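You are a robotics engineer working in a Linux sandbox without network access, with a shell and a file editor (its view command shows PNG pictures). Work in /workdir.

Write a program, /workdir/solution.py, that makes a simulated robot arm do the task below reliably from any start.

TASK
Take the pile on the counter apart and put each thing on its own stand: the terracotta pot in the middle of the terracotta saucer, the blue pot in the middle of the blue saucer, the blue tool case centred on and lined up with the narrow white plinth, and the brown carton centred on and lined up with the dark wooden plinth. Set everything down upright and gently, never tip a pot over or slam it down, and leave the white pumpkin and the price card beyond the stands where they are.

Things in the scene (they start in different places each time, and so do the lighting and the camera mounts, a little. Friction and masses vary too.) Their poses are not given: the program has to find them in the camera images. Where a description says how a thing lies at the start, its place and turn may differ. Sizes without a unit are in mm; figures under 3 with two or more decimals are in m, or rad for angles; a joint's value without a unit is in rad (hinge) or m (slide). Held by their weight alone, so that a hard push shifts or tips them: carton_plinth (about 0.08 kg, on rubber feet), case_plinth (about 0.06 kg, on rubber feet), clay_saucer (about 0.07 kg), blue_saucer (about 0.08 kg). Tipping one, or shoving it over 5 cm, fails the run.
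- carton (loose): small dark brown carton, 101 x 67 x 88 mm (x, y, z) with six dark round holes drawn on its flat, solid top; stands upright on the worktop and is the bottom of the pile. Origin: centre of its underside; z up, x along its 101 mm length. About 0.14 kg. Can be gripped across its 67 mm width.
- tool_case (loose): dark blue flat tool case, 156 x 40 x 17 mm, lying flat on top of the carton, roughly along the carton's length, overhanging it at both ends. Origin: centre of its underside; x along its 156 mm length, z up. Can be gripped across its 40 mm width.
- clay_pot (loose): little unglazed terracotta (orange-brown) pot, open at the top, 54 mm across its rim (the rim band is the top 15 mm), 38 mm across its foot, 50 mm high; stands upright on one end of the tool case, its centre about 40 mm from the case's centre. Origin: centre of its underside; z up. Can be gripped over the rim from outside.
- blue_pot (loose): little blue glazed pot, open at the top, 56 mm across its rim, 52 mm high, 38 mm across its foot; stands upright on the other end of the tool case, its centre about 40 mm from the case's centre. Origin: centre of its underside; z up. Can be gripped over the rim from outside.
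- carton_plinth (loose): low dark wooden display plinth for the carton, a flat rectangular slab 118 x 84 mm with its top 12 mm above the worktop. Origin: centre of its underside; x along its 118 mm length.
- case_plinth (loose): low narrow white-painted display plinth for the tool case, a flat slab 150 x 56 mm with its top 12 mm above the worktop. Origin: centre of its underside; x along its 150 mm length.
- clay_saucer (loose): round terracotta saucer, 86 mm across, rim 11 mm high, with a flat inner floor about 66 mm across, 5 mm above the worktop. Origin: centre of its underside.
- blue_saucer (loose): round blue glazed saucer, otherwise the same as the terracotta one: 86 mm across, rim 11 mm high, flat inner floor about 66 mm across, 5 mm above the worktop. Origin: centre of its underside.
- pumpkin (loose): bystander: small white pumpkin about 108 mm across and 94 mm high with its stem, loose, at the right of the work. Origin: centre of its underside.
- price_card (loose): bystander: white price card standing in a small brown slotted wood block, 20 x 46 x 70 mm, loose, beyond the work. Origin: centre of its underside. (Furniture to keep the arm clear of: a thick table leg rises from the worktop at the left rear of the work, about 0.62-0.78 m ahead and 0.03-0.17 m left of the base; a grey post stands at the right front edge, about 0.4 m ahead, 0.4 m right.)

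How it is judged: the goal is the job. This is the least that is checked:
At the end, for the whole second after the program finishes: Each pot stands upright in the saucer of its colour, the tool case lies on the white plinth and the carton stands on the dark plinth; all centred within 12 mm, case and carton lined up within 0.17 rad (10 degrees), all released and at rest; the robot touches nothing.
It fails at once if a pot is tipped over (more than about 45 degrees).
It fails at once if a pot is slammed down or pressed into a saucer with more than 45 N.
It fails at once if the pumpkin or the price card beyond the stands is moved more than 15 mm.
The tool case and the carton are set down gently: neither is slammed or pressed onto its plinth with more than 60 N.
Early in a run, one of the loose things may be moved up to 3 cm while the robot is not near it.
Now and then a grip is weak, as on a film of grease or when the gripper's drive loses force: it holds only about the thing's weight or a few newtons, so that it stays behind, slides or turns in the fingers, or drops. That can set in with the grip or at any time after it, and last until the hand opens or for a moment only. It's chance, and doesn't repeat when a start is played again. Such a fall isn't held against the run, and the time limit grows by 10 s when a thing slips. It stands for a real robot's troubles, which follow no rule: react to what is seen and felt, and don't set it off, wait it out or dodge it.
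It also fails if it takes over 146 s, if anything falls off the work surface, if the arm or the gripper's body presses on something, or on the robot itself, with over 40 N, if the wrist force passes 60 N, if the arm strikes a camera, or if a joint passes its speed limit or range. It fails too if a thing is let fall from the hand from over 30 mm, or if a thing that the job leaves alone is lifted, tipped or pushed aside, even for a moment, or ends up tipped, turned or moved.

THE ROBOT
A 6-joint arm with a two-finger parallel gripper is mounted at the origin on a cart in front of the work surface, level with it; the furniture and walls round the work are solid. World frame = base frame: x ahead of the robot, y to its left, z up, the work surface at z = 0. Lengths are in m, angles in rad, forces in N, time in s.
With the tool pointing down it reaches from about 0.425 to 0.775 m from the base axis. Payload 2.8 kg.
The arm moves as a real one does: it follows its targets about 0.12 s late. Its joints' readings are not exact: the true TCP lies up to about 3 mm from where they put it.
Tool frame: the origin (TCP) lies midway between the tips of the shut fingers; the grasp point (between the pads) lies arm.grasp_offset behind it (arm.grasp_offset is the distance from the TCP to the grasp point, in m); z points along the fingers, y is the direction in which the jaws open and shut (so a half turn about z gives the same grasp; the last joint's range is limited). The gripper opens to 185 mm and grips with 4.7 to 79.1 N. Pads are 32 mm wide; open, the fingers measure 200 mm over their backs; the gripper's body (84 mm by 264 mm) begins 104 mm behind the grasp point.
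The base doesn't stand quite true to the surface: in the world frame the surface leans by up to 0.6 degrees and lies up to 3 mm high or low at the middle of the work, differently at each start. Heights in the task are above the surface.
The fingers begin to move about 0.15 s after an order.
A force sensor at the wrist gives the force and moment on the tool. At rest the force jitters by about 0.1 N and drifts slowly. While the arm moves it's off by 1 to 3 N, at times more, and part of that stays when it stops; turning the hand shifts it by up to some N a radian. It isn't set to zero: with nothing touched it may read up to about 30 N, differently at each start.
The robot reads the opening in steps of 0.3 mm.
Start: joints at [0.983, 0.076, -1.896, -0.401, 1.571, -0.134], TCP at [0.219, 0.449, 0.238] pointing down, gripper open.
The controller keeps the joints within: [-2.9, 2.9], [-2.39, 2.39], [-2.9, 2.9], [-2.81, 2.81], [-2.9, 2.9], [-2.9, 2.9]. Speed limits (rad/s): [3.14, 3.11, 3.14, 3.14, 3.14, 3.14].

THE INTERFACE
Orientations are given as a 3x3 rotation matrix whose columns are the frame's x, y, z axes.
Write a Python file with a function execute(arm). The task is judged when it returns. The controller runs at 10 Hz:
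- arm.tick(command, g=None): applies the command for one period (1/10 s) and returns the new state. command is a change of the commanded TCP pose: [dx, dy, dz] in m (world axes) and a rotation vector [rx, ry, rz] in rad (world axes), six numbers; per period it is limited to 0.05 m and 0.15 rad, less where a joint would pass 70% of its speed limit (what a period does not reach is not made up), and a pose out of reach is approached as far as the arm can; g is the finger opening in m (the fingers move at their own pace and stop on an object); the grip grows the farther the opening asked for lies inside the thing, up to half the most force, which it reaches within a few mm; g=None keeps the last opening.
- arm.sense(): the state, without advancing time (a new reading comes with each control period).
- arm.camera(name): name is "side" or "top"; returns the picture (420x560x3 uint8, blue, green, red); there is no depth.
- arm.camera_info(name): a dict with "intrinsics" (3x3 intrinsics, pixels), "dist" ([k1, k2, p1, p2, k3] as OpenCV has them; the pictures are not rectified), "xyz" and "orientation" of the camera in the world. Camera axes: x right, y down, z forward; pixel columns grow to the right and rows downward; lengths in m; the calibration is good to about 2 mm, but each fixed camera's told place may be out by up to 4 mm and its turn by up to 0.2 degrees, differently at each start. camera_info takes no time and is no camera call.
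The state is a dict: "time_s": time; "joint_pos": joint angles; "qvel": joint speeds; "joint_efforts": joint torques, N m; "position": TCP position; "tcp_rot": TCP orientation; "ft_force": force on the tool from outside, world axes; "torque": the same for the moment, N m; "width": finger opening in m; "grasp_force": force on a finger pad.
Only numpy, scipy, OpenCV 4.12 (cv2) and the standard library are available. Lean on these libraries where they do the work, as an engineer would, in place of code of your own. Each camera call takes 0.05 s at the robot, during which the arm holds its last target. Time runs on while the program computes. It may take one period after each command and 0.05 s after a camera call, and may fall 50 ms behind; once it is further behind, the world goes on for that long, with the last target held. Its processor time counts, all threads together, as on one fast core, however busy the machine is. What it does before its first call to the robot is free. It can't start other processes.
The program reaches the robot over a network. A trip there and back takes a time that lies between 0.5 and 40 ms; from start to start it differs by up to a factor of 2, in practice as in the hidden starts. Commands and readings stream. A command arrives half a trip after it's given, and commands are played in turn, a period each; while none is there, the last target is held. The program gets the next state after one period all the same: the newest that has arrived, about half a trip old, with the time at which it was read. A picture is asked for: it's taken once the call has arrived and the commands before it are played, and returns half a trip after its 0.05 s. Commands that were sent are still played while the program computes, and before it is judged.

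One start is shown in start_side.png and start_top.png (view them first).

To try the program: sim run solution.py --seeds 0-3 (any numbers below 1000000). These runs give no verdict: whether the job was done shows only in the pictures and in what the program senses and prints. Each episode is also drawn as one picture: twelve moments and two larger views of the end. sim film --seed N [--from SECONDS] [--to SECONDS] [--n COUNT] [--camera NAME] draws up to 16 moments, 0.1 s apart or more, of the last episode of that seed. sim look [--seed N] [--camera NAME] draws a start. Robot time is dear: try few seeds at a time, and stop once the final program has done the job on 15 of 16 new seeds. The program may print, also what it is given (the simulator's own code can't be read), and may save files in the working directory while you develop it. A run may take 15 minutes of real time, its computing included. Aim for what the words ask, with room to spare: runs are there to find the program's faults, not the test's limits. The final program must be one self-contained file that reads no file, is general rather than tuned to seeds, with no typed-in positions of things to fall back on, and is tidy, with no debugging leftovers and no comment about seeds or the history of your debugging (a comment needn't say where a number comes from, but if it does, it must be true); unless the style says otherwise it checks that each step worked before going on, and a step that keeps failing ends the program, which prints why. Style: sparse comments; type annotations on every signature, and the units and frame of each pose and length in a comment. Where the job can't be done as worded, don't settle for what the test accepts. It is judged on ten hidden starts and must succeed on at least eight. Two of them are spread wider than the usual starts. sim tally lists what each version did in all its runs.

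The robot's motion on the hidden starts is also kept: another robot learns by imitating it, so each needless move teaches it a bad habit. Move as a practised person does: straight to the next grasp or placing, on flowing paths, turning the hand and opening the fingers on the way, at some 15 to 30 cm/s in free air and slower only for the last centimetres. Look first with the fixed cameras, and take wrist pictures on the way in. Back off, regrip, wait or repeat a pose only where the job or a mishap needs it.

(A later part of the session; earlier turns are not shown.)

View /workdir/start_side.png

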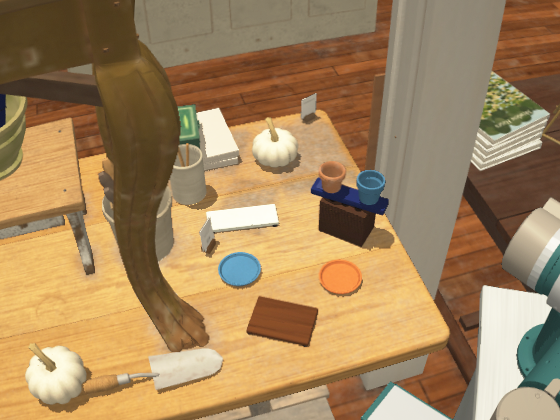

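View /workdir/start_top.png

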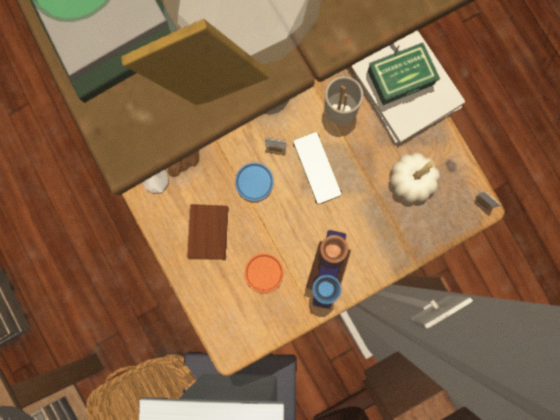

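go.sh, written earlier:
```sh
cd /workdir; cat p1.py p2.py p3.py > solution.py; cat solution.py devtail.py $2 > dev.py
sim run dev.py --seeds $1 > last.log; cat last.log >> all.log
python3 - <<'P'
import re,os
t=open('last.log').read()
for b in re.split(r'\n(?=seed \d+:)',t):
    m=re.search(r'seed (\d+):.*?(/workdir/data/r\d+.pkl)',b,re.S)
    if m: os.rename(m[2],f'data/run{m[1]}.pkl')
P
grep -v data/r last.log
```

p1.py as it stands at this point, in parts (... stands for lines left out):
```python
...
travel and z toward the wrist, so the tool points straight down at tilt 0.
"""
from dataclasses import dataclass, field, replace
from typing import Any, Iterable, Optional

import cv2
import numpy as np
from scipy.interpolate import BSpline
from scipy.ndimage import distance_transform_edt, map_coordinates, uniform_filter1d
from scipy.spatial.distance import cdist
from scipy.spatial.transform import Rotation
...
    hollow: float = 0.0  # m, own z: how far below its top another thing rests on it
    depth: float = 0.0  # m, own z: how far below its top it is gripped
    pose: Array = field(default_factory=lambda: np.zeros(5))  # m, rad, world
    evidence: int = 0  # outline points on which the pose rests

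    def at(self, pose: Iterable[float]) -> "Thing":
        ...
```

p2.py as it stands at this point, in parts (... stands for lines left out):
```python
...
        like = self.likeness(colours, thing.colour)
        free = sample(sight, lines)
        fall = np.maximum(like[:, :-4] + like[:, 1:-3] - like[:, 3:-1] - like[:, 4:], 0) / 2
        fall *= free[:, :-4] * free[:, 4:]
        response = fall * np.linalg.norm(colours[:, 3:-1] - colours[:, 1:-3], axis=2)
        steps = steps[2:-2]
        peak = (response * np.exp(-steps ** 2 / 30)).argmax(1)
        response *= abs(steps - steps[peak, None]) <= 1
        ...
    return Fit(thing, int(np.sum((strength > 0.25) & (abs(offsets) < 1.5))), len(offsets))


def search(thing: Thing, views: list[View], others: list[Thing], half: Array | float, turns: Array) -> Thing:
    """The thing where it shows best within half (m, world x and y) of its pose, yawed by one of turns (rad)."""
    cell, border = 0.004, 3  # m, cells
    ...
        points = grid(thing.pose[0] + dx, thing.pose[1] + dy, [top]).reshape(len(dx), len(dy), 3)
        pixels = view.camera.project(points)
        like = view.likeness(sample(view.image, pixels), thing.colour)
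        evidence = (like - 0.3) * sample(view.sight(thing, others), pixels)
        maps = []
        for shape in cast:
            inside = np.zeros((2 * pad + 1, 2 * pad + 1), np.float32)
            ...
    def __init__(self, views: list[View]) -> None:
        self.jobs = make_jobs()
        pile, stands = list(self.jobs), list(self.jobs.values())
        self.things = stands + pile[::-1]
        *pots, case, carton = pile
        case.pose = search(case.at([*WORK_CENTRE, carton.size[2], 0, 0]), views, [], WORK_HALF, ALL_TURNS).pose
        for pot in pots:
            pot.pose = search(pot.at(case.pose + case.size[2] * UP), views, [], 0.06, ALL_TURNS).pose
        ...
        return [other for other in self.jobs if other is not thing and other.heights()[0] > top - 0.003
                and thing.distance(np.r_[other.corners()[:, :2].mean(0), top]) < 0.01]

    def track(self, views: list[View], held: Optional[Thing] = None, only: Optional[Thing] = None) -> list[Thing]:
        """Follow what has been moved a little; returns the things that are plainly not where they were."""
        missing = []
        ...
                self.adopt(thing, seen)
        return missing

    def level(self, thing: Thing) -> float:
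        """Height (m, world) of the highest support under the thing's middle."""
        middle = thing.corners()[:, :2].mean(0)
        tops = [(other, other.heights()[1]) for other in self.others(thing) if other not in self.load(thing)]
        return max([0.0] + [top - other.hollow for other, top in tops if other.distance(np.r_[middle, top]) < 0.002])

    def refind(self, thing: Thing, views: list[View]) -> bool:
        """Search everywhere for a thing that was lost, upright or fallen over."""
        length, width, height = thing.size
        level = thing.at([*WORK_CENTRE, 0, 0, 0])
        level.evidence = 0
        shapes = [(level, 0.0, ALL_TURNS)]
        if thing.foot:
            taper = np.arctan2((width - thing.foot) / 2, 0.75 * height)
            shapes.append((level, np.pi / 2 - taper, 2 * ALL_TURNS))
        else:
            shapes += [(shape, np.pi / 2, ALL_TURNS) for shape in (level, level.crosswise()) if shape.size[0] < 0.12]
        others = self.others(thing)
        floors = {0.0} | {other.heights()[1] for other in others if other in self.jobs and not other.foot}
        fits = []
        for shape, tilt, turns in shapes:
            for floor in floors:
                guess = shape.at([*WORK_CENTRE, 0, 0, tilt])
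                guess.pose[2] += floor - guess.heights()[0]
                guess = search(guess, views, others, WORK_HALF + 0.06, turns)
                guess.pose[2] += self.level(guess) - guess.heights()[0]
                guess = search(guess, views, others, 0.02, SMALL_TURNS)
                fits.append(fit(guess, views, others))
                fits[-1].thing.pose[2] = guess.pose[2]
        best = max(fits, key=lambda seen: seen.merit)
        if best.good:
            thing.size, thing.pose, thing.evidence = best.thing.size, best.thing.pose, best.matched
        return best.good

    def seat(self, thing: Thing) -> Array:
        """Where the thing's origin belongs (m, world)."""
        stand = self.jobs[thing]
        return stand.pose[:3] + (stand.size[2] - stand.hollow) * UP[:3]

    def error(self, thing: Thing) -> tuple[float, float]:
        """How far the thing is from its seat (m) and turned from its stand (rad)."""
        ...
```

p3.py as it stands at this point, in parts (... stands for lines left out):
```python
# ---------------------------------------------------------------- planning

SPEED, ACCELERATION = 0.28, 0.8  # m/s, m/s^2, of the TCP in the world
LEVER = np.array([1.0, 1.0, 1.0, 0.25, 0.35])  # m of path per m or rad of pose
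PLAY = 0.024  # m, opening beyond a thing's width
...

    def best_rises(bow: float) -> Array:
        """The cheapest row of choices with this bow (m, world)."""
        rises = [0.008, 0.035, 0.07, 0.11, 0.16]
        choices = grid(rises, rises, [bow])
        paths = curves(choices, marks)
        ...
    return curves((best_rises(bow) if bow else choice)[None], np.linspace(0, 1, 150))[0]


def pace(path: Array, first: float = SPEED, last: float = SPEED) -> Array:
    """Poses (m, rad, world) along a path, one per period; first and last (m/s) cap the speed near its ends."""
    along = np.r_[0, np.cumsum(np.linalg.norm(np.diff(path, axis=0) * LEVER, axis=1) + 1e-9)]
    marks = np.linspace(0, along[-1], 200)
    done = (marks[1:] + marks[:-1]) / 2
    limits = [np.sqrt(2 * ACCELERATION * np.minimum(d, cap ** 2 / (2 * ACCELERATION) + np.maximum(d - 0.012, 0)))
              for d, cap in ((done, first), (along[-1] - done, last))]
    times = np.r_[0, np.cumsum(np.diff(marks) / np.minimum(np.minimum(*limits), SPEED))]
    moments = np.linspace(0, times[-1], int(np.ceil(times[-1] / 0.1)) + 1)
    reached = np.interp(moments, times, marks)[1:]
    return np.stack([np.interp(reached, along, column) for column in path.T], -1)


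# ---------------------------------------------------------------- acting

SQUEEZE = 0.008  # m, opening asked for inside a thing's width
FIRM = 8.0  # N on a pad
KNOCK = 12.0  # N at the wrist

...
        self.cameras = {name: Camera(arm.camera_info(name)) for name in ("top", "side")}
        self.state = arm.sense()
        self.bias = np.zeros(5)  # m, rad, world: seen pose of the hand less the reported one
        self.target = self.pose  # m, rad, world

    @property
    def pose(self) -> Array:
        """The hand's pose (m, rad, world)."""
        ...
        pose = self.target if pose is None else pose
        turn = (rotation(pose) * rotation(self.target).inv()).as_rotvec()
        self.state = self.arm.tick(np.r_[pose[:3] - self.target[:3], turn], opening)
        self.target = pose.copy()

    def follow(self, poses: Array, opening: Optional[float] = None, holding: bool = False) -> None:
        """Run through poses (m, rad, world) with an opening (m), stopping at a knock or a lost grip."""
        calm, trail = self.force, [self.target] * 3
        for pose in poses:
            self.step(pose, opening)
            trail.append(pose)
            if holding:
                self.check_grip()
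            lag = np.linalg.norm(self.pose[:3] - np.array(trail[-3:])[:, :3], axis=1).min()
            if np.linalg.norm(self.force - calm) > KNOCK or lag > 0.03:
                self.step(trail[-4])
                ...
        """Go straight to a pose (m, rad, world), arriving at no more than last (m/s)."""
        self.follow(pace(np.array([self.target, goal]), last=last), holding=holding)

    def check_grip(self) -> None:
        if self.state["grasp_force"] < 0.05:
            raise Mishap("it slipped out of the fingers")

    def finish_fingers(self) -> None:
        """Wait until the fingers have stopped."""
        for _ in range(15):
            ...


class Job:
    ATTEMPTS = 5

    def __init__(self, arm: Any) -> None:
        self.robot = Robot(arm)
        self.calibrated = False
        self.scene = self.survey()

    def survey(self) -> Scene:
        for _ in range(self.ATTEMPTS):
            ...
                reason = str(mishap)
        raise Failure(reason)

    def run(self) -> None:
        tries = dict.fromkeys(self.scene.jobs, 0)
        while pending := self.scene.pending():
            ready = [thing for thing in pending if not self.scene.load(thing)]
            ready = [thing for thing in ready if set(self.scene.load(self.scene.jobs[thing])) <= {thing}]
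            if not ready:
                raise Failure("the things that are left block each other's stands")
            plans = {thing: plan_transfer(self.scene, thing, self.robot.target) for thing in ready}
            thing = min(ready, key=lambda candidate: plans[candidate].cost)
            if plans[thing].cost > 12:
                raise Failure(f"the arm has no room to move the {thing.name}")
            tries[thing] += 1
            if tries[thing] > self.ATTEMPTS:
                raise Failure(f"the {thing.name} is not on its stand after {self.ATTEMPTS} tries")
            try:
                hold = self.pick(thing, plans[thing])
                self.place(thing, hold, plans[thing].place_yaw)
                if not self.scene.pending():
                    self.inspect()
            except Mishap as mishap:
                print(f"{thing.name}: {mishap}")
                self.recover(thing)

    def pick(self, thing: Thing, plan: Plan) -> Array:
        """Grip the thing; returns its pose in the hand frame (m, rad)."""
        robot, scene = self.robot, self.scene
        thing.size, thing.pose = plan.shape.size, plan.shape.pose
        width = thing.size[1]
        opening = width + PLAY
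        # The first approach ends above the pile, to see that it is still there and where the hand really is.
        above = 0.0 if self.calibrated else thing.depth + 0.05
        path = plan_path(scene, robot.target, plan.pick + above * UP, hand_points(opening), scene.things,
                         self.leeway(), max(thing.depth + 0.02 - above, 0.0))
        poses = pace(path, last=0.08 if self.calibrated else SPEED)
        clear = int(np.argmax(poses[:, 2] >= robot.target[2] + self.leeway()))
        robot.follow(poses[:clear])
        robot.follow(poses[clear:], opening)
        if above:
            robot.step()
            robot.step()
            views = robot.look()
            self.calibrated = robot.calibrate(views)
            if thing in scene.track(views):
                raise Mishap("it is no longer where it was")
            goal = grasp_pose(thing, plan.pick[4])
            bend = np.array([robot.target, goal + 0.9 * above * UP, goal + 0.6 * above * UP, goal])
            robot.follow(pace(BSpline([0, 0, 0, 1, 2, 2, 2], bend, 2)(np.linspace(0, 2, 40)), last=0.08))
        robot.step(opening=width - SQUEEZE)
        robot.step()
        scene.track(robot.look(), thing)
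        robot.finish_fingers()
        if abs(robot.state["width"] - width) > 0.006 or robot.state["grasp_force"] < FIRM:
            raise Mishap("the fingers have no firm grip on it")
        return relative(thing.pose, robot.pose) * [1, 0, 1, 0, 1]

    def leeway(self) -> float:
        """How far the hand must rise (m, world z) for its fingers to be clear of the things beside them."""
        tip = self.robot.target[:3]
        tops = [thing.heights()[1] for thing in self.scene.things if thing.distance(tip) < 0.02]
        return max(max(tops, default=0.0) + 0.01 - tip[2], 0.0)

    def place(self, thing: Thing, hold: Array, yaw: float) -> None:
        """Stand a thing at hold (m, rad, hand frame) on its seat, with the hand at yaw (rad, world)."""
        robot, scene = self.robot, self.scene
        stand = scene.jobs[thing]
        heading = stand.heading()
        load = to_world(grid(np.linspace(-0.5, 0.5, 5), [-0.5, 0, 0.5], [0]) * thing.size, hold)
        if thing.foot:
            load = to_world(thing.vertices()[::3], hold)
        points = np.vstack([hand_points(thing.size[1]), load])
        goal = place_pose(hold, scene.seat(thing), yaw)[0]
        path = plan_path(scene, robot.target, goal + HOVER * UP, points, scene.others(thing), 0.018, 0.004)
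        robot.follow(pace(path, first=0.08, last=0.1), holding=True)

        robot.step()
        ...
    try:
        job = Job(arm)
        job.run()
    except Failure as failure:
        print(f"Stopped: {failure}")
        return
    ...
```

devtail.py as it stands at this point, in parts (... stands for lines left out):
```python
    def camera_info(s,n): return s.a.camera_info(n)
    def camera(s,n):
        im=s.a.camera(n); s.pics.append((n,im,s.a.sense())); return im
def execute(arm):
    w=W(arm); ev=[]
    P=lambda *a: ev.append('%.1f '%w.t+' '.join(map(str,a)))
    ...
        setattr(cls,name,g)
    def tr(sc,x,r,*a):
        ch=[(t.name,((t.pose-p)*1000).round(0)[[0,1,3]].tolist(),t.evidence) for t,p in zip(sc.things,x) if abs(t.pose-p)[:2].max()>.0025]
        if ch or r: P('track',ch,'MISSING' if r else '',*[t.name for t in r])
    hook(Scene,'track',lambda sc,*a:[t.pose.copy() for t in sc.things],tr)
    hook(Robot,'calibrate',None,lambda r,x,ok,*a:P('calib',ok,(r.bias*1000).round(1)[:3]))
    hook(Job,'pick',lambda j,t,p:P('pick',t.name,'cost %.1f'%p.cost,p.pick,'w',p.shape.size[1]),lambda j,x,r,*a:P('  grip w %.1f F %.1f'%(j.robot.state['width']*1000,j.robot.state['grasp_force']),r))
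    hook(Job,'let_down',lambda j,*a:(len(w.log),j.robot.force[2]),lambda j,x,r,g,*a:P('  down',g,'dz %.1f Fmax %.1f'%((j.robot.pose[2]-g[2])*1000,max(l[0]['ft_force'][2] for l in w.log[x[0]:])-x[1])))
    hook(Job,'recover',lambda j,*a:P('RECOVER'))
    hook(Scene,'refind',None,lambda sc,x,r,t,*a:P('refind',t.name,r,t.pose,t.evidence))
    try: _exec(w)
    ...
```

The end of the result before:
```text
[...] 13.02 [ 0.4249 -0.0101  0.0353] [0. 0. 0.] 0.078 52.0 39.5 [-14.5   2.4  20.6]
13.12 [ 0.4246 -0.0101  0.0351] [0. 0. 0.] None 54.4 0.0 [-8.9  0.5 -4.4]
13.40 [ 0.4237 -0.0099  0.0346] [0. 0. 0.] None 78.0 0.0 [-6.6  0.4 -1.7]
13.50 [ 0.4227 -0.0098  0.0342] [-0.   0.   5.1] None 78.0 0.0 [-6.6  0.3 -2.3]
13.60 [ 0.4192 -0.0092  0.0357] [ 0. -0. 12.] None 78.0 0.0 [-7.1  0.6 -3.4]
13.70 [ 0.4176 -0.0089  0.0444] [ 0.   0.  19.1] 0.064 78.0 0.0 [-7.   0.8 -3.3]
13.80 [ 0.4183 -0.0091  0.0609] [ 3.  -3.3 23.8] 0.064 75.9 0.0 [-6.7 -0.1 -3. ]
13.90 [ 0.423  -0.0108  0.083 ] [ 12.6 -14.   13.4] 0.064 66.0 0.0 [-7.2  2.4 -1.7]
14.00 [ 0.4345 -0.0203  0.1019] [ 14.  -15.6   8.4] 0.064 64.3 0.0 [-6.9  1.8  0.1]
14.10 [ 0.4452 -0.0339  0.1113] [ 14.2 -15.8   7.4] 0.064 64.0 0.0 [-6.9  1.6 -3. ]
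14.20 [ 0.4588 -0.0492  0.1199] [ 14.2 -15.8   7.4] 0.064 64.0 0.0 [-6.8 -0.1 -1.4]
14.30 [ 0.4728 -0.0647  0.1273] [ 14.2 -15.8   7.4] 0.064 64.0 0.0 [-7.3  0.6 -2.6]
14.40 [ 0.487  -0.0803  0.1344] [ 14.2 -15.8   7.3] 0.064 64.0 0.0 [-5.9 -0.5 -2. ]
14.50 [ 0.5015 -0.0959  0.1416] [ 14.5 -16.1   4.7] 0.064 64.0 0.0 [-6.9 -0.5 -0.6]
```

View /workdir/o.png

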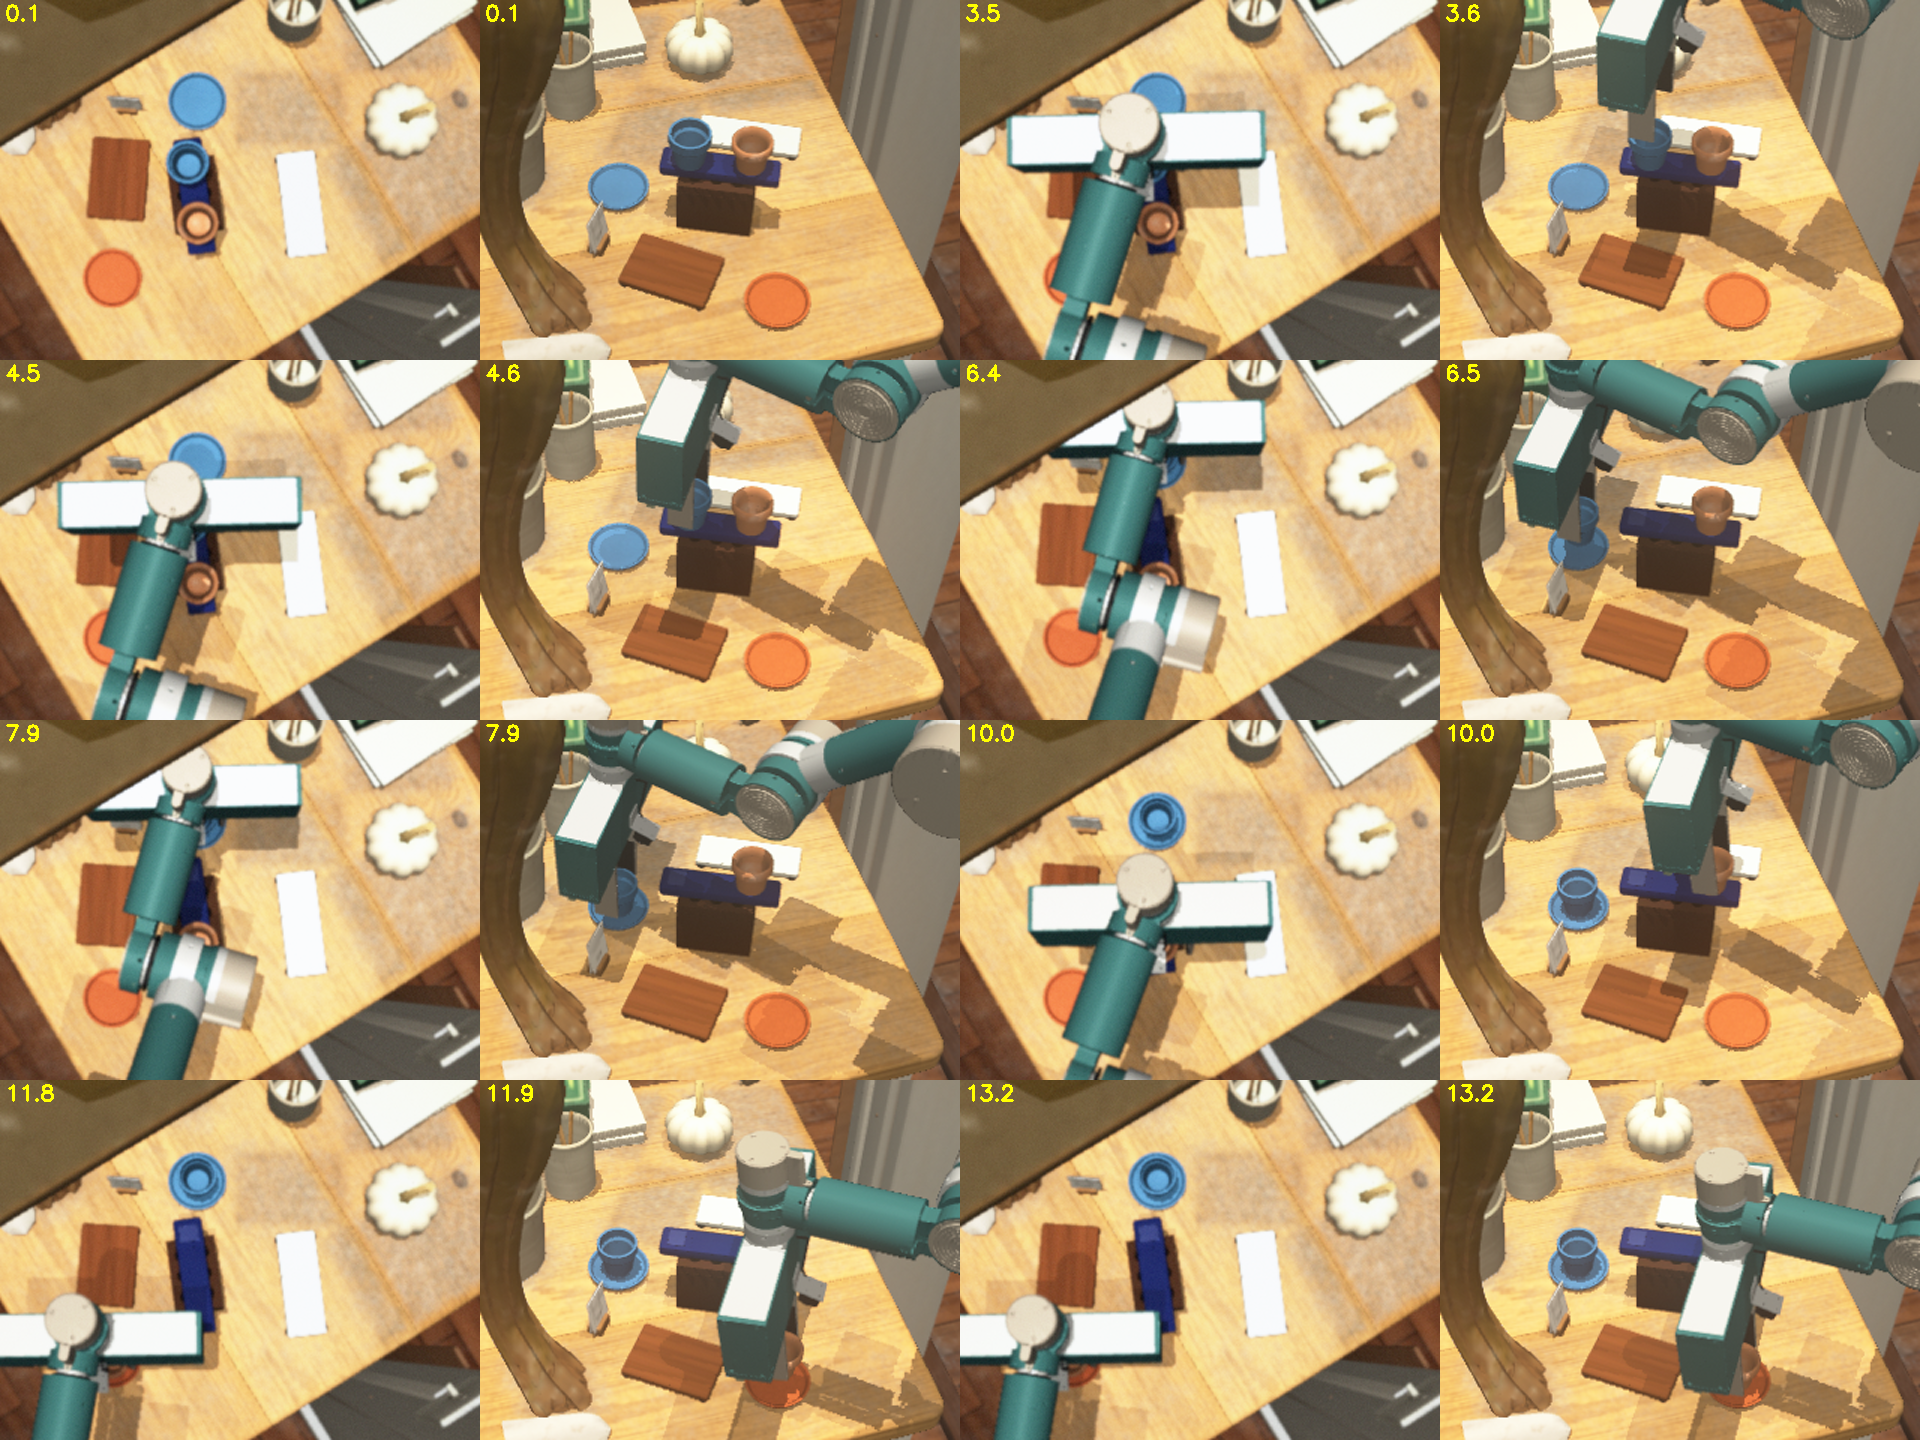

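```bash
cd /workdir; cat > ed.py <<'E'
def edit(f,*pairs):
    s=open(f).read()
    for p in pairs:
        if len(p)==2:
            assert s.count(p[0])==1,(s.count(p[0]),p[0]); s=s.replace(*p)
        else:
            i=s.index(p[0]); j=s.index(p[1],i); s=s[:i]+p[2]+s[j:]
    open(f,'w').write(s)
E
python3 - <<'E'
from ed import edit
edit('p1.py',("map_coordinates, uniform_filter1d","gaussian_filter1d, map_coordinates"),
("outline points on which the pose rests","outline points on which the pose rests; 0 until it is seen there"))
edit('p2.py',
("        fall *= free[:, :-4]","        steps = steps[2:-2]",'''        contrast = np.linalg.norm(colours[:, 3:-1] - colours[:, 1:-3], axis=2)
        if thing.foot and thing.depth:
            # Before a saucer of its own colour, a pot shows by its shading alone.
            fall = np.maximum(fall, 0.4 * like[:, 1:-3] * like[:, 8:10].min(1)[:, None] * np.minimum(contrast / 30, 1))
        fall *= free[:, :-4] * free[:, 4:]
        response = fall * contrast
'''),
("    def track(","    def level(",'''    def track(self, views: list[View], held: Optional[Thing] = None, only: Optional[Thing] = None) -> None:
        """Follow what has been moved a little, and note what is plainly gone from its place."""
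        for thing in [only] if only else self.things:
            if thing is held:
                continue
            others = self.others(thing)
            still = fit(thing, views, others, rounds=0)
            seen = fit(thing, views, others, rounds=3)
            if seen.matched < 0.7 * seen.visible:
                far = fit(search(thing, views, others, 0.045, SMALL_TURNS), views, others)
                seen = far if far.merit > seen.merit + 6 else seen
            shift = seen.thing.pose[:2] - thing.pose[:2]
            if not seen.good:
                if seen.visible > 50 and seen.matched < 0.3 * seen.visible:
                    self.lost.add(thing)
                continue
            self.lost.discard(thing)
            if np.linalg.norm(shift) < 0.005:
                if seen.matched > 0.8 * thing.evidence:
                    self.adopt(thing, seen)
            elif seen.merit > still.merit + 8:
                for rider in self.load(thing):
                    rider.pose[:2] += shift * (rider is not held)
                self.adopt(thing, seen)

'''),
("        self.things = stands + pile[::-1]\n","        self.things = stands + pile[::-1]\n        self.lost: set[Thing] = set()\n"),
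("    def level(","    def seat(",'''    def level(self, thing: Thing) -> float:
        """Height (m, world) of the highest support under the thing's middle."""
        middle = thing.corners()[:, :2].mean(0)
        tops = [(other, other.heights()[1]) for other in self.supports(thing)]
        return max([0.0] + [top - other.hollow for other, top in tops if other.distance(np.r_[middle, top]) < 0.002])

    def supports(self, thing: Thing) -> list[Thing]:
        """What the thing could have fallen onto: the stands and the boxes below it in the pile."""
        below = self.things[:[other.name for other in self.things].index(thing.name)]
        return [other for other in below if thing.depth and not (other.foot and other.depth)]

    def refind(self, thing: Thing, views: list[View]) -> bool:
        """Search everywhere for a lost thing; a pot may also lie on its side."""
        attitudes = [(0.0, ALL_TURNS)]
        if thing.foot and thing.depth:
            taper = np.arctan2((thing.size[1] - thing.foot) / 2, 0.75 * thing.size[2])
            attitudes.append((np.pi / 2 - taper, 2 * ALL_TURNS))
        others = [other for other in self.others(thing) if other not in self.lost]
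        floors = {0.0} | {other.heights()[1] for other in self.supports(thing) if other.depth}
        fits = []
        for (tilt, turns), floor, (centre, half) in product(attitudes, floors, ((WORK_CENTRE, WORK_HALF + 0.08),
                                                                               (thing.pose[:2], 0.06))):
            guess = replace(thing.at([*centre, 0, 0, tilt]), evidence=0)
            guess.pose[2] += floor - guess.heights()[0]
            # Far afield, the stands are blanked: their colours would draw the search.
            decoys = [stand.at(stand.pose + 1e-3 * UP) for stand in self.jobs.values() if stand is not thing]
            guess = search(guess, views, others, half, turns, decoys if centre is WORK_CENTRE else [])
            guess.pose[2] += self.level(guess) - guess.heights()[0]
            for turn in np.arange(8) * np.pi / 4 if tilt else [0.0]:
                start = search(guess, views, others, 0.05 if tilt else 0.02, turn + SMALL_TURNS[::3])
                fits.append(fit(start, views, others, rounds=6))
                fits[-1].thing.pose[2] = guess.pose[2]
        best = max(fits, key=lambda seen: seen.merit - 4 * bool(seen.thing.pose[4]))
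        if best.good:
            thing.pose, thing.evidence = best.thing.pose, best.matched
            self.lost.discard(thing)
        return best.good

'''),
("            decoys = [stand.at(stand.pose + 1e-3 * UP) for stand","            decoys = [stand for stand"),
("half: Array | float, turns: Array) -> Thing:","half: Array | float, turns: Array,\n           blanked: Iterable[Thing] = ()) -> Thing:"),
("        evidence = (like - 0.3) * sample(view.sight(thing, others), pixels)\n","""        sight = view.sight(thing, others)
        for other in blanked:
            view.cover(sight, other.corners())
        evidence = (like - 0.3) * sample(sight, pixels)
"""))
edit('p1.py',("from typing","from itertools import product\nfrom typing"))
edit('p3.py',
("0.28, 0.8 ","0.28, 0.9 "),
("rises = [0.008, 0.035, 0.07, 0.11, 0.16]","rises = [0.018, 0.045, 0.075, 0.11, 0.16]"),
("def pace(","# ------",'''def pace(path: Array, first: float = SPEED, last: float = SPEED) -> Array:
    """Poses (m, rad, world) along a path, one per period; first and last (m/s) cap the speed near its ends."""
    along = np.r_[0, np.cumsum(np.linalg.norm(np.diff(path, axis=0) * LEVER, axis=1) + 1e-9)]
    course = make_interp_spline(along, path, k=1)
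    marks, stride = np.linspace(0, along[-1], 120, retstep=True)
    bend = np.linalg.norm(np.diff(course(marks)[:, :3], 2, axis=0), axis=1) / stride ** 2
    caps = np.r_[0, np.minimum(np.sqrt(ACCELERATION / (bend + 1e-6)), SPEED), 0]
    caps = np.minimum(caps, np.where(marks < 0.01, first, np.where(marks > along[-1] - 0.01, last, SPEED)))
    speeds = np.sqrt((caps ** 2 + 2 * ACCELERATION * abs(marks[:, None] - marks)).min(1))
    times = np.r_[0, np.cumsum(2 * stride / (speeds[1:] + speeds[:-1]))]
    moments = np.linspace(0, times[-1], int(np.ceil(times[-1] / PERIOD)) + 1)
    poses = course(np.r_[0, np.interp(moments, times, marks), along[-1]])
    return gaussian_filter1d(poses, 0.7, axis=0, mode="nearest", radius=1)[1:]


'''),
("SPEED, ACC","PERIOD = 0.1  # s\nSPEED, ACC"),
("    def look(",'''    def wait(self, periods: int) -> None:
        for _ in range(periods):
            self.step()

    def look('''),
("            if holding:\n                self.check_grip()\n",'''            if holding and not self.holds:
                self.step(pose + 0.4 * (pose - trail[-2]))
                raise Mishap("it slipped out of the fingers")
'''),
("    def check_grip","    def finish_f",""),
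("    def step(",'''    @property
    def holds(self) -> bool:
        return self.state["grasp_force"] > 0.05 or self.state["width"] > self.opening + 0.0008

    def step('''),
("        self.target = self.pose  # m, rad, world\n","        self.target = self.pose  # m, rad, world\n        self.opening = self.state[\"width\"]  # m, as last asked for\n"),
("        self.target = pose.copy()\n","        self.target = pose.copy()\n        self.opening = self.opening if opening is None else opening\n"),
("    def run(","    def leeway",'''    def run(self) -> None:
        tries = dict.fromkeys(self.scene.jobs, 0)
        while self.scene.pending():
            thing, plan = self.choose()
            tries[thing] += 1
            if tries[thing] > self.ATTEMPTS:
                raise Failure(f"the {thing.name} is not on its stand after {self.ATTEMPTS} tries")
            if self.robot.state["time_s"] > self.LAST_START:
                raise Failure(f"there is no time left to move the {thing.name}")
            try:
                self.place(thing, self.pick(thing, plan), plan.place_yaw)
            except Mishap as mishap:
                print(f"{thing.name}: {mishap}")
                self.recover(thing)
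            if self.scene.lost or not self.scene.pending():
                self.inspect()

    def choose(self) -> tuple[Thing, Plan]:
        """Of the things that are free to move and whose stands are free, the handiest."""
        scene = self.scene
        plans = {thing: plan_transfer(scene, thing, self.robot.target) for thing in scene.pending()
                 if not scene.load(thing) and set(scene.load(scene.jobs[thing])) <= {thing}}
        if not plans:
            raise Failure("the things that are left block each other's stands")
        thing = min(plans, key=lambda candidate: plans[candidate].cost)
        if plans[thing].cost > 12:
            raise Failure(f"the arm has no room to move the {thing.name}")
        return thing, plans[thing]

    def pick(self, thing: Thing, plan: Plan) -> Array:
        """Grip the thing; returns its pose in the hand frame (m, rad)."""
        robot, scene = self.robot, self.scene
        thing.size, thing.pose = plan.shape.size, plan.shape.pose
        width = thing.size[1]
        if self.calibrated:
            self.reach(plan.pick, width + PLAY, thing.depth + 0.02)
        else:
            # The first approach ends above the pile, to see that it is still there and where the hand really is.
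            above = (thing.depth + 0.05) * UP
            self.reach(plan.pick + above, width + PLAY, 0.0)
            robot.wait(2)
            views = robot.look()
            self.calibrated = robot.calibrate(views)
            scene.track(views)
            if thing in scene.lost:
                raise Mishap("it is no longer where it was")
            goal = grasp_pose(thing, plan.pick[4])
            bend = BSpline([0, 0, 0, 1, 2, 2, 2], [robot.target, goal + above, goal + 0.6 * above, goal], 2)
            robot.follow(pace(bend(np.linspace(0, 2, 40)), last=CREEP))
        for _ in range(2):
            robot.step(opening=width - SQUEEZE)
            robot.step()
            scene.track(robot.look(), thing)
            robot.finish_fingers()
            if abs(robot.state["width"] - width) > 0.006:
                raise Mishap("the fingers missed it")
            if robot.state["grasp_force"] > FIRM:
                self.hold = relative(thing.pose, robot.pose) * BETWEEN_PADS
                return self.hold
            print(f"{thing.name}: the grip is weak, gripping again")
            self.release(thing)
        raise Mishap("the grip stays weak")

    def reach(self, goal: Array, opening: float, arrive: float) -> None:
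        """Take the empty hand to a pose (m, rad, world) and opening (m), the last arrive (m) straight down."""
        robot, leave = self.robot, self.leeway()
        path = plan_path(self.scene, robot.target, goal, hand_points(opening), self.scene.things, leave, arrive)
        poses = pace(path, last=CREEP if arrive else SPEED)
        clear = int(np.argmax(poses[:, 2] >= robot.target[2] + leave))
        robot.follow(poses[:clear])
        robot.follow(poses[clear:], opening)

'''),
("    ATTEMPTS = 5\n","    ATTEMPTS = 5\n    LAST_START = 130.0  # s\n"),
("        self.calibrated = False\n","        self.calibrated = False\n        self.hold: Optional[Array] = None  # pose of the thing in the hand, m, rad, hand frame\n"),
("FIRM = 8.0","CREEP = 0.08  # m/s, next to a thing or its support\nBETWEEN_PADS = np.array([1, 0, 1, 0, 1])  # the parts of a pose in the hand frame that the pads leave free\nFIRM = 8.0"),
("self.place(thing, self.pick(thing, plan), plan.place_yaw)","self.pick(thing, plan)\n                self.place(thing, plan.place_yaw)"),
("plan: Plan) -> Array:\n        \"\"\"Grip the thing; returns its pose in the hand frame (m, rad).\"\"\"\n","plan: Plan) -> None:\n"),
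("                return self.hold\n","                return\n"),
("    def place(","def execute",'''    def place(self, thing: Thing, yaw: float) -> None:
        """Stand the held thing on its seat, with the hand at yaw (rad, world)."""
        robot, scene = self.robot, self.scene
        stand, others = scene.jobs[thing], scene.others(thing)
        heading = stand.heading()
        hull = thing.vertices()[::3] if thing.foot else grid(np.linspace(-0.5, 0.5, 5), [-0.5, 0, 0.5], [0]) * thing.size
        points = np.vstack([hand_points(thing.size[1]), to_world(hull, self.hold)])
        goal = place_pose(self.hold, scene.seat(thing), yaw)[0]
        path = plan_path(scene, robot.target, goal + HOVER * UP, points, others, 0.016, 0.002)
        robot.follow(pace(path, first=CREEP), holding=True)

        views = robot.look()
        thing.pose = carried(self.hold, robot.pose)
        scene.track(views, thing, stand)
        expected, seen = (fit(thing, views, others, rounds, held=True) for rounds in (0, 6))
        slip = (seen.thing.pose - thing.pose) / [0.005, 0.005, 0.006, 1, 0.12]
        if seen.good and seen.merit > expected.merit + 8 and abs(slip).max() > 1:
            print(f"{thing.name}: it has shifted in the fingers")
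            self.hold = relative(seen.thing.pose, robot.pose) * BETWEEN_PADS
        yaw += 0.0 if thing.foot else wrap(stand.heading() - heading)
        goal = place_pose(self.hold, scene.seat(thing), yaw)[0]
        if np.linalg.norm(np.delete((goal - robot.target) * LEVER, 2)) > 0.005:
            robot.shift(goal + 0.8 * HOVER * UP, holding=True)
        self.let_down(goal)
        thing.pose, thing.evidence = np.r_[scene.seat(thing), yaw, 0.0], 0
        self.release(thing)

    def let_down(self, goal: Array) -> None:
        """Sink toward a hand pose (m, rad, world), slower and slower, until the wrist feels the support."""
        robot = self.robot
        # A lighter grip lets the thing slide in the pads before it can be pressed hard.
        opening = robot.state["width"] - EASE
        felt = [robot.force[2]]
        while felt[-1] - np.median(felt) < 2.0:
            height = robot.target[2] - goal[2]
            if height < -0.012:
                raise Mishap("it found no support")
            pose = robot.target + 0.5 * (goal - robot.target)
            pose[2] = robot.target[2] - np.clip(0.25 * height, 0.0009, 0.0035)
            robot.step(pose, opening)
            if not robot.holds:
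                raise Mishap("it slipped out of the fingers")
            felt.append(robot.force[2])

    def release(self, thing: Thing) -> None:
        """Open the fingers, taking the pressure off first, and look round meanwhile."""
        robot = self.robot
        opening = thing.size[1] + PLAY
        robot.step(robot.target + 0.0008 * UP, opening)
        self.hold = None
        robot.wait(2)
        self.scene.track(robot.look())
        for _ in range(10):
            if robot.state["width"] > opening - PLAY / 3:
                return
            robot.step()
        raise Failure("the gripper does not open")

    def recover(self, thing: Thing) -> None:
        """After a mishap: set down what is still held, let go, and see where everything is."""
        robot = self.robot
        robot.wait(2)
        if self.hold is not None:
            last = thing.at(carried(self.hold, robot.pose))
            last.pose[2] += self.scene.level(last) - last.heights()[0]
            if robot.holds:
                self.let_down(robot.target + (last.pose - carried(self.hold, robot.target)) * UP)
            if robot.holds or np.linalg.norm(last.pose[:2] - thing.pose[:2]) > 0.07:
                thing.pose = last.pose
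        thing.evidence = 0
        self.release(thing)
        self.scene.lost.add(thing)

    def inspect(self) -> None:
        """Lift the hand and look; take it aside only if something is still not accounted for."""
        robot, scene = self.robot, self.scene
        robot.shift(robot.target + min(self.leeway() + 0.04, max(LOOKOUT[2] - robot.target[2], 0.005)) * UP)
        robot.step()
        scene.track(robot.look())
        if not scene.lost and all(thing.evidence for thing in scene.things):
            return
        self.reach(LOOKOUT, robot.opening, 0.0)
        for _ in range(3):
            views = robot.look()
            scene.track(views)
            unseen = [thing for thing in scene.things if thing in scene.lost or not thing.evidence]
            unseen = [thing for thing in unseen if not scene.refind(thing, views)]
            if not unseen:
                return
        raise Failure(f"the {unseen[0].name} is out of sight or has fallen over")


'''),
("CREEP = 0.08 ","EASE = 0.002  # m, the same while it is set down\nLOOKOUT = np.array([0.39, 0.27, 0.21, 0.6, 0.0])  # hand pose that leaves both views free, m, rad, world\nCREEP = 0.08 "),
("except Failure as failure","except (Failure, Mishap) as failure"))
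edit('p1.py',("import BSpline","import BSpline, make_interp_spline"))
edit('devtail.py',("if ch or r: P('track',ch,'MISSING' if r else '',*[t.name for t in r])","if ch or sc.lost: P('track',ch,'LOST' if sc.lost else '',*[t.name for t in sc.lost])"),
("'dz %.1f Fmax %.1f'%(","'G %.0f dz %.1f Fmax %.1f'%(j.robot.state['grasp_force'],"),
("    hook(Job,'recover'","    hook(Job,'reach',lambda j,g,*a:g is LOOKOUT and P('LOOKOUT'))\n    hook(Job,'recover'"))
E
time bash go.sh 0,12,22,23
```

```text
seed 0: ran (33.24 s, 1.03 s of it while the program computed)
  peaks (forces smoothed over 0.04 s; joint_speed as a share of its limit): {'wrist_N': 15.55, 'joint_speed': 0.47}
  printed:
    terracotta pot: on its stand, 1.9 mm and 0.00 rad off
    blue pot: on its stand, 6.1 mm and 0.00 rad off
    tool case: on its stand, 0.9 mm and 0.02 rad off
    carton: on its stand, 2.3 mm and 0.01 rad off
    0.0 pick terracotta pot cost 0.1 [ 0.603 -0.008  0.132  0.2    0.   ] w 0.054
    3.6 calib True [2.1 2.9 0.4]
    3.6 track [('white plinth', [9.0, 13.0, 5.0], 158)] 
    5.2   grip w 52.3 F 39.6 None
    8.6   down [ 0.427 -0.105  0.033  0.2   -0.003] G 40 dz 0.3 Fmax 10.2
    8.9 pick blue pot cost 0.5 [ 0.679 -0.034  0.134  0.6   -0.15 ] w 0.056
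    12.0   grip w 55.1 F 39.5 None
    15.9   down [ 0.636 -0.275  0.036 -0.6   -0.153] G 40 dz -0.6 Fmax 4.6
    16.2 pick tool case cost 6.3 [ 0.64  -0.021  0.097 -0.329 -0.3  ] w 0.04
    19.1 track [('blue pot', [4.0, -5.0, -0.0], 29)] 
    19.4   grip w 39.3 F 39.5 None
    22.1   down [ 0.484  0.003  0.022 -0.2   -0.303] G 40 dz 5.4 Fmax 5.3
    22.4 pick carton cost 3.2 [ 0.64  -0.022  0.054 -0.304 -0.15 ] w 0.067
    25.4 track [('tool case', [0.0, 3.0, -22.0], 93)] 
    25.8   grip w 65.7 F 39.5 None
    30.2   down [ 0.493 -0.261  0.068  0.236 -0.154] G 40 dz -1.7 Fmax 5.4
seed 12: ran (46.81 s, 1.32 s of it while the program computed)
  peaks (forces smoothed over 0.04 s; joint_speed as a share of its limit): {'wrist_N': 16.78, 'joint_speed': 0.35}
  printed:
    blue pot: the hand met something on its way
    terracotta pot: on its stand, 1.2 mm and 0.00 rad off
    blue pot: on its stand, 4.0 mm and 0.00 rad off
    tool case: on its stand, 1.8 mm and 0.02 rad off
    carton: on its stand, 2.2 mm and 0.01 rad off
    0.0 pick terracotta pot cost 0.1 [0.475 0.083 0.132 0.2   0.   ] w 0.054
    3.1 calib True [1.4 1.8 1.1]
    3.1 track [('white plinth', [20.0, 9.0, -1.0], 116)] 
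    4.6   grip w 52.3 F 39.5 None
    7.7   down [ 0.503 -0.064  0.033  0.2   -0.003] G 40 dz 1.8 Fmax 6.2
    8.0 pick blue pot cost 0.0 [0.553 0.102 0.134 0.2   0.   ] w 0.056
    10.8   grip w 55.1 F 39.5 None
    14.3   down [ 0.546 -0.186  0.036  0.2   -0.004] G 40 dz 2.1 Fmax 6.3
    14.6 pick tool case cost 0.9 [ 0.514  0.093  0.097  0.267 -0.3  ] w 0.04
    17.3 track [('blue pot', [9.0, 4.0, -0.0], 29)] 
    17.6   grip w 39.0 F 39.6 None
    21.6   down [ 0.554 -0.317  0.022  0.12  -0.304] G 40 dz 1.9 Fmax 3.9
    21.9 pick blue pot cost 0.0 [ 0.554 -0.183  0.034  0.     0.   ] w 0.056
    24.6   grip w 56.1 F 39.5 None
    27.3   down [ 0.546 -0.186  0.036  0.    -0.004] G 40 dz -0.0 Fmax 5.5
    27.6 pick carton cost 3.7 [ 0.524  0.092  0.055  0.198 -0.45 ] w 0.067
    30.9   grip w 65.7 F 39.5 None
    34.7   down [ 0.695 -0.06   0.069 -0.131 -0.454] G 40 dz 0.9 Fmax 3.7
    35.0 track [('blue pot', [-1.0, 15.0, 0.0], 50)] 
    35.0 pick blue pot cost 0.0 [ 0.544 -0.171  0.034  0.     0.   ] w 0.056
    37.8 RECOVER
    39.3 track [('blue pot', [-2.0, 7.0, -0.0], 27)] 
    39.3 pick blue pot cost 0.0 [ 0.542 -0.164  0.034  0.     0.   ] w 0.056
    41.2   grip w 55.4 F 39.5 None
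    43.9   down [ 0.546 -0.186  0.036  0.    -0.004] G 40 dz 0.1 Fmax 4.4
    44.1 track [('blue saucer', [-0.0, 5.0, -0.0], 36), ('blue pot', [-0.0, 5.0, 0.0], 0)] 
    45.3 track [('blue pot', [3.0, -1.0, -0.0], 30)] 
seed 22: ran (69.82 s, 2.7 s of it while the program computed)
  peaks (forces smoothed over 0.04 s; joint_speed as a share of its limit): {'wrist_N': 13.65, 'joint_speed': 0.39}
  printed:
    blue pot: the hand met something on its way
    blue pot: it has shifted in the fingers
    Stopped: the blue pot is not on its stand after 5 tries
    0.0 pick blue pot cost 0.1 [0.529 0.043 0.134 0.2   0.   ] w 0.056
    3.3 calib True [-0.  -0.8  2.6]
    4.5 track [('dark plinth', [-10.0, 11.0, 9.0], 75)] 
    4.7   grip w 56.1 F 39.5 None
    8.1   down [ 0.426 -0.198  0.035  0.2   -0.003] G 40 dz 2.0 Fmax 7.5
    8.4 pick terracotta pot cost 1.3 [0.445 0.022 0.134 0.8   0.6  ] w 0.054
    11.5 track [('blue pot', [-11.0, 12.0, -0.0], 34)] 
    11.9   grip w 51.6 F 39.5 None
    15.7   down [ 0.526 -0.396  0.036  1.     0.598] G 40 dz 1.1 Fmax 4.4
    16.0 pick blue pot cost 0.1 [ 0.415 -0.186  0.034  0.4    0.   ] w 0.056
    18.6 RECOVER
    20.1 track [] LOST blue pot
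    20.1 LOOKOUT
    22.8 pick blue pot cost 0.1 [ 0.416 -0.186  0.034  0.4    0.   ] w 0.056
    26.3   grip w 55.1 F 39.5 None
    29.0   down [ 0.426 -0.198  0.036  0.4   -0.003] G 40 dz 0.0 Fmax 5.9
    29.3 pick tool case cost 0.1 [0.489 0.035 0.092 0.217 0.   ] w 0.04
    32.2   grip w 39.3 F 39.6 None
    35.8   down [ 0.597 -0.237  0.018 -0.171 -0.004] G 40 dz -0.0 Fmax 5.2
    36.1 track [('tool case', [2.0, -3.0, -106.0], 23)] 
    36.1 pick tool case cost 0.0 [ 0.599 -0.24   0.016 -0.277  0.   ] w 0.04
    38.1   grip w 40.7 F 37.4 None
    40.6   down [ 0.597 -0.237  0.017 -0.171 -0.003] G 37 dz -0.0 Fmax 5.7
    40.9 pick carton cost 0.1 [0.493 0.036 0.054 0.232 0.   ] w 0.067
    43.8 track [('blue pot', [-7.0, 15.0, -0.0], 33)] 
    44.1   grip w 65.7 F 39.5 None
    47.2   down [ 0.565 -0.046  0.068  0.303 -0.005] G 40 dz -0.7 Fmax 8.3
    47.5 pick blue pot cost 0.0 [ 0.419 -0.184  0.034  0.2    0.   ] w 0.056
    50.4   grip w 55.7 F 39.5 None
    53.0   down [ 0.426 -0.198  0.036  0.2   -0.004] G 40 dz -0.0 Fmax 5.8
    54.4 LOOKOUT
    57.1 refind blue pot True [ 0.403 -0.224  0.024  0.506  1.344] 33
    57.1 pick blue pot cost 1.9 [ 0.433 -0.208  0.022  0.506  0.6  ] w 0.056
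    61.9   grip w 53.7 F 39.5 None
    68.0   down [ 0.426 -0.198  0.04  -1.8   -0.94 ] G 40 dz -1.7 Fmax 3.7
    68.3 track [('blue pot', [1.0, 15.0, 0.0], 35)] 
seed 23: ran (38.45 s, 1.1 s of it while the program computed)
  peaks (forces smoothed over 0.04 s; joint_speed as a share of its limit): {'wrist_N': 28.86, 'joint_speed': 0.25}
  printed:
    tool case: the hand met something on its way
    terracotta pot: on its stand, 1.4 mm and 0.00 rad off
    blue pot: on its stand, 5.1 mm and 0.00 rad off
    tool case: on its stand, 3.3 mm and 0.01 rad off
    carton: on its stand, 0.5 mm and 0.00 rad off
    0.0 pick blue pot cost 0.1 [ 0.484 -0.243  0.134  0.2    0.   ] w 0.056
    4.0 calib True [ 0.9 -2.1  0.6]
    4.0 track [('blue saucer', [-14.0, -9.0, 0.0], 127)] 
    5.6   grip w 55.1 F 39.5 None
    9.1   down [ 0.57   0.008  0.035  0.2   -0.003] G 40 dz -0.2 Fmax 3.3
    9.4 pick terracotta pot cost 0.1 [ 0.407 -0.219  0.132  0.4    0.   ] w 0.054
    12.2 track [('blue pot', [1.0, 5.0, -0.0], 56)] 
    12.6   grip w 52.3 F 39.6 None
    16.0   down [ 0.63  -0.14   0.034  0.4   -0.003] G 40 dz 1.2 Fmax 7.2
    16.3 pick tool case cost 4.4 [ 0.444 -0.231  0.097 -0.351  0.3  ] w 0.04
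    19.1 track [('terracotta pot', [3.0, -1.0, 0.0], 59)] 
    19.5   grip w 39.3 F 39.5 None
    20.0 RECOVER
    20.5   down [ 0.444 -0.231  0.098 -0.351  0.3  ] G 39 dz -0.2 Fmax 23.8
    20.8 track [('tool case', [4.0, -5.0, -19.0], 35)] 
    21.8 pick tool case cost 5.0 [ 0.446 -0.236  0.097 -0.365  0.3  ] w 0.04
    24.8   grip w 39.3 F 39.5 None
    28.5   down [ 0.643 -0.323  0.022  0.007  0.294] G 40 dz 0.9 Fmax 5.7
    28.8 track [('carton', [1.0, -4.0, 18.0], 109)] 
    28.8 pick carton cost 2.4 [ 0.439 -0.236  0.055 -0.245  0.45 ] w 0.067
    31.9 track [('tool case', [-3.0, -2.0, 27.0], 71)] 
    32.2   grip w 65.7 F 39.5 None
    35.4   down [ 0.437 -0.061  0.069 -0.069  0.447] G 40 dz -1.7 Fmax 19.2
seed 0 drawn, picture: /workdir/pics/film_33_0.png
seed 12 drawn, picture: /workdir/pics/film_33_12.png
seed 22 drawn, picture: /workdir/pics/film_33_22.png
seed 23 drawn, picture: /workdir/pics/film_33_23.png
4 run

real	3m50.723s
user	0m0.112s
sys	0m0.022s
```

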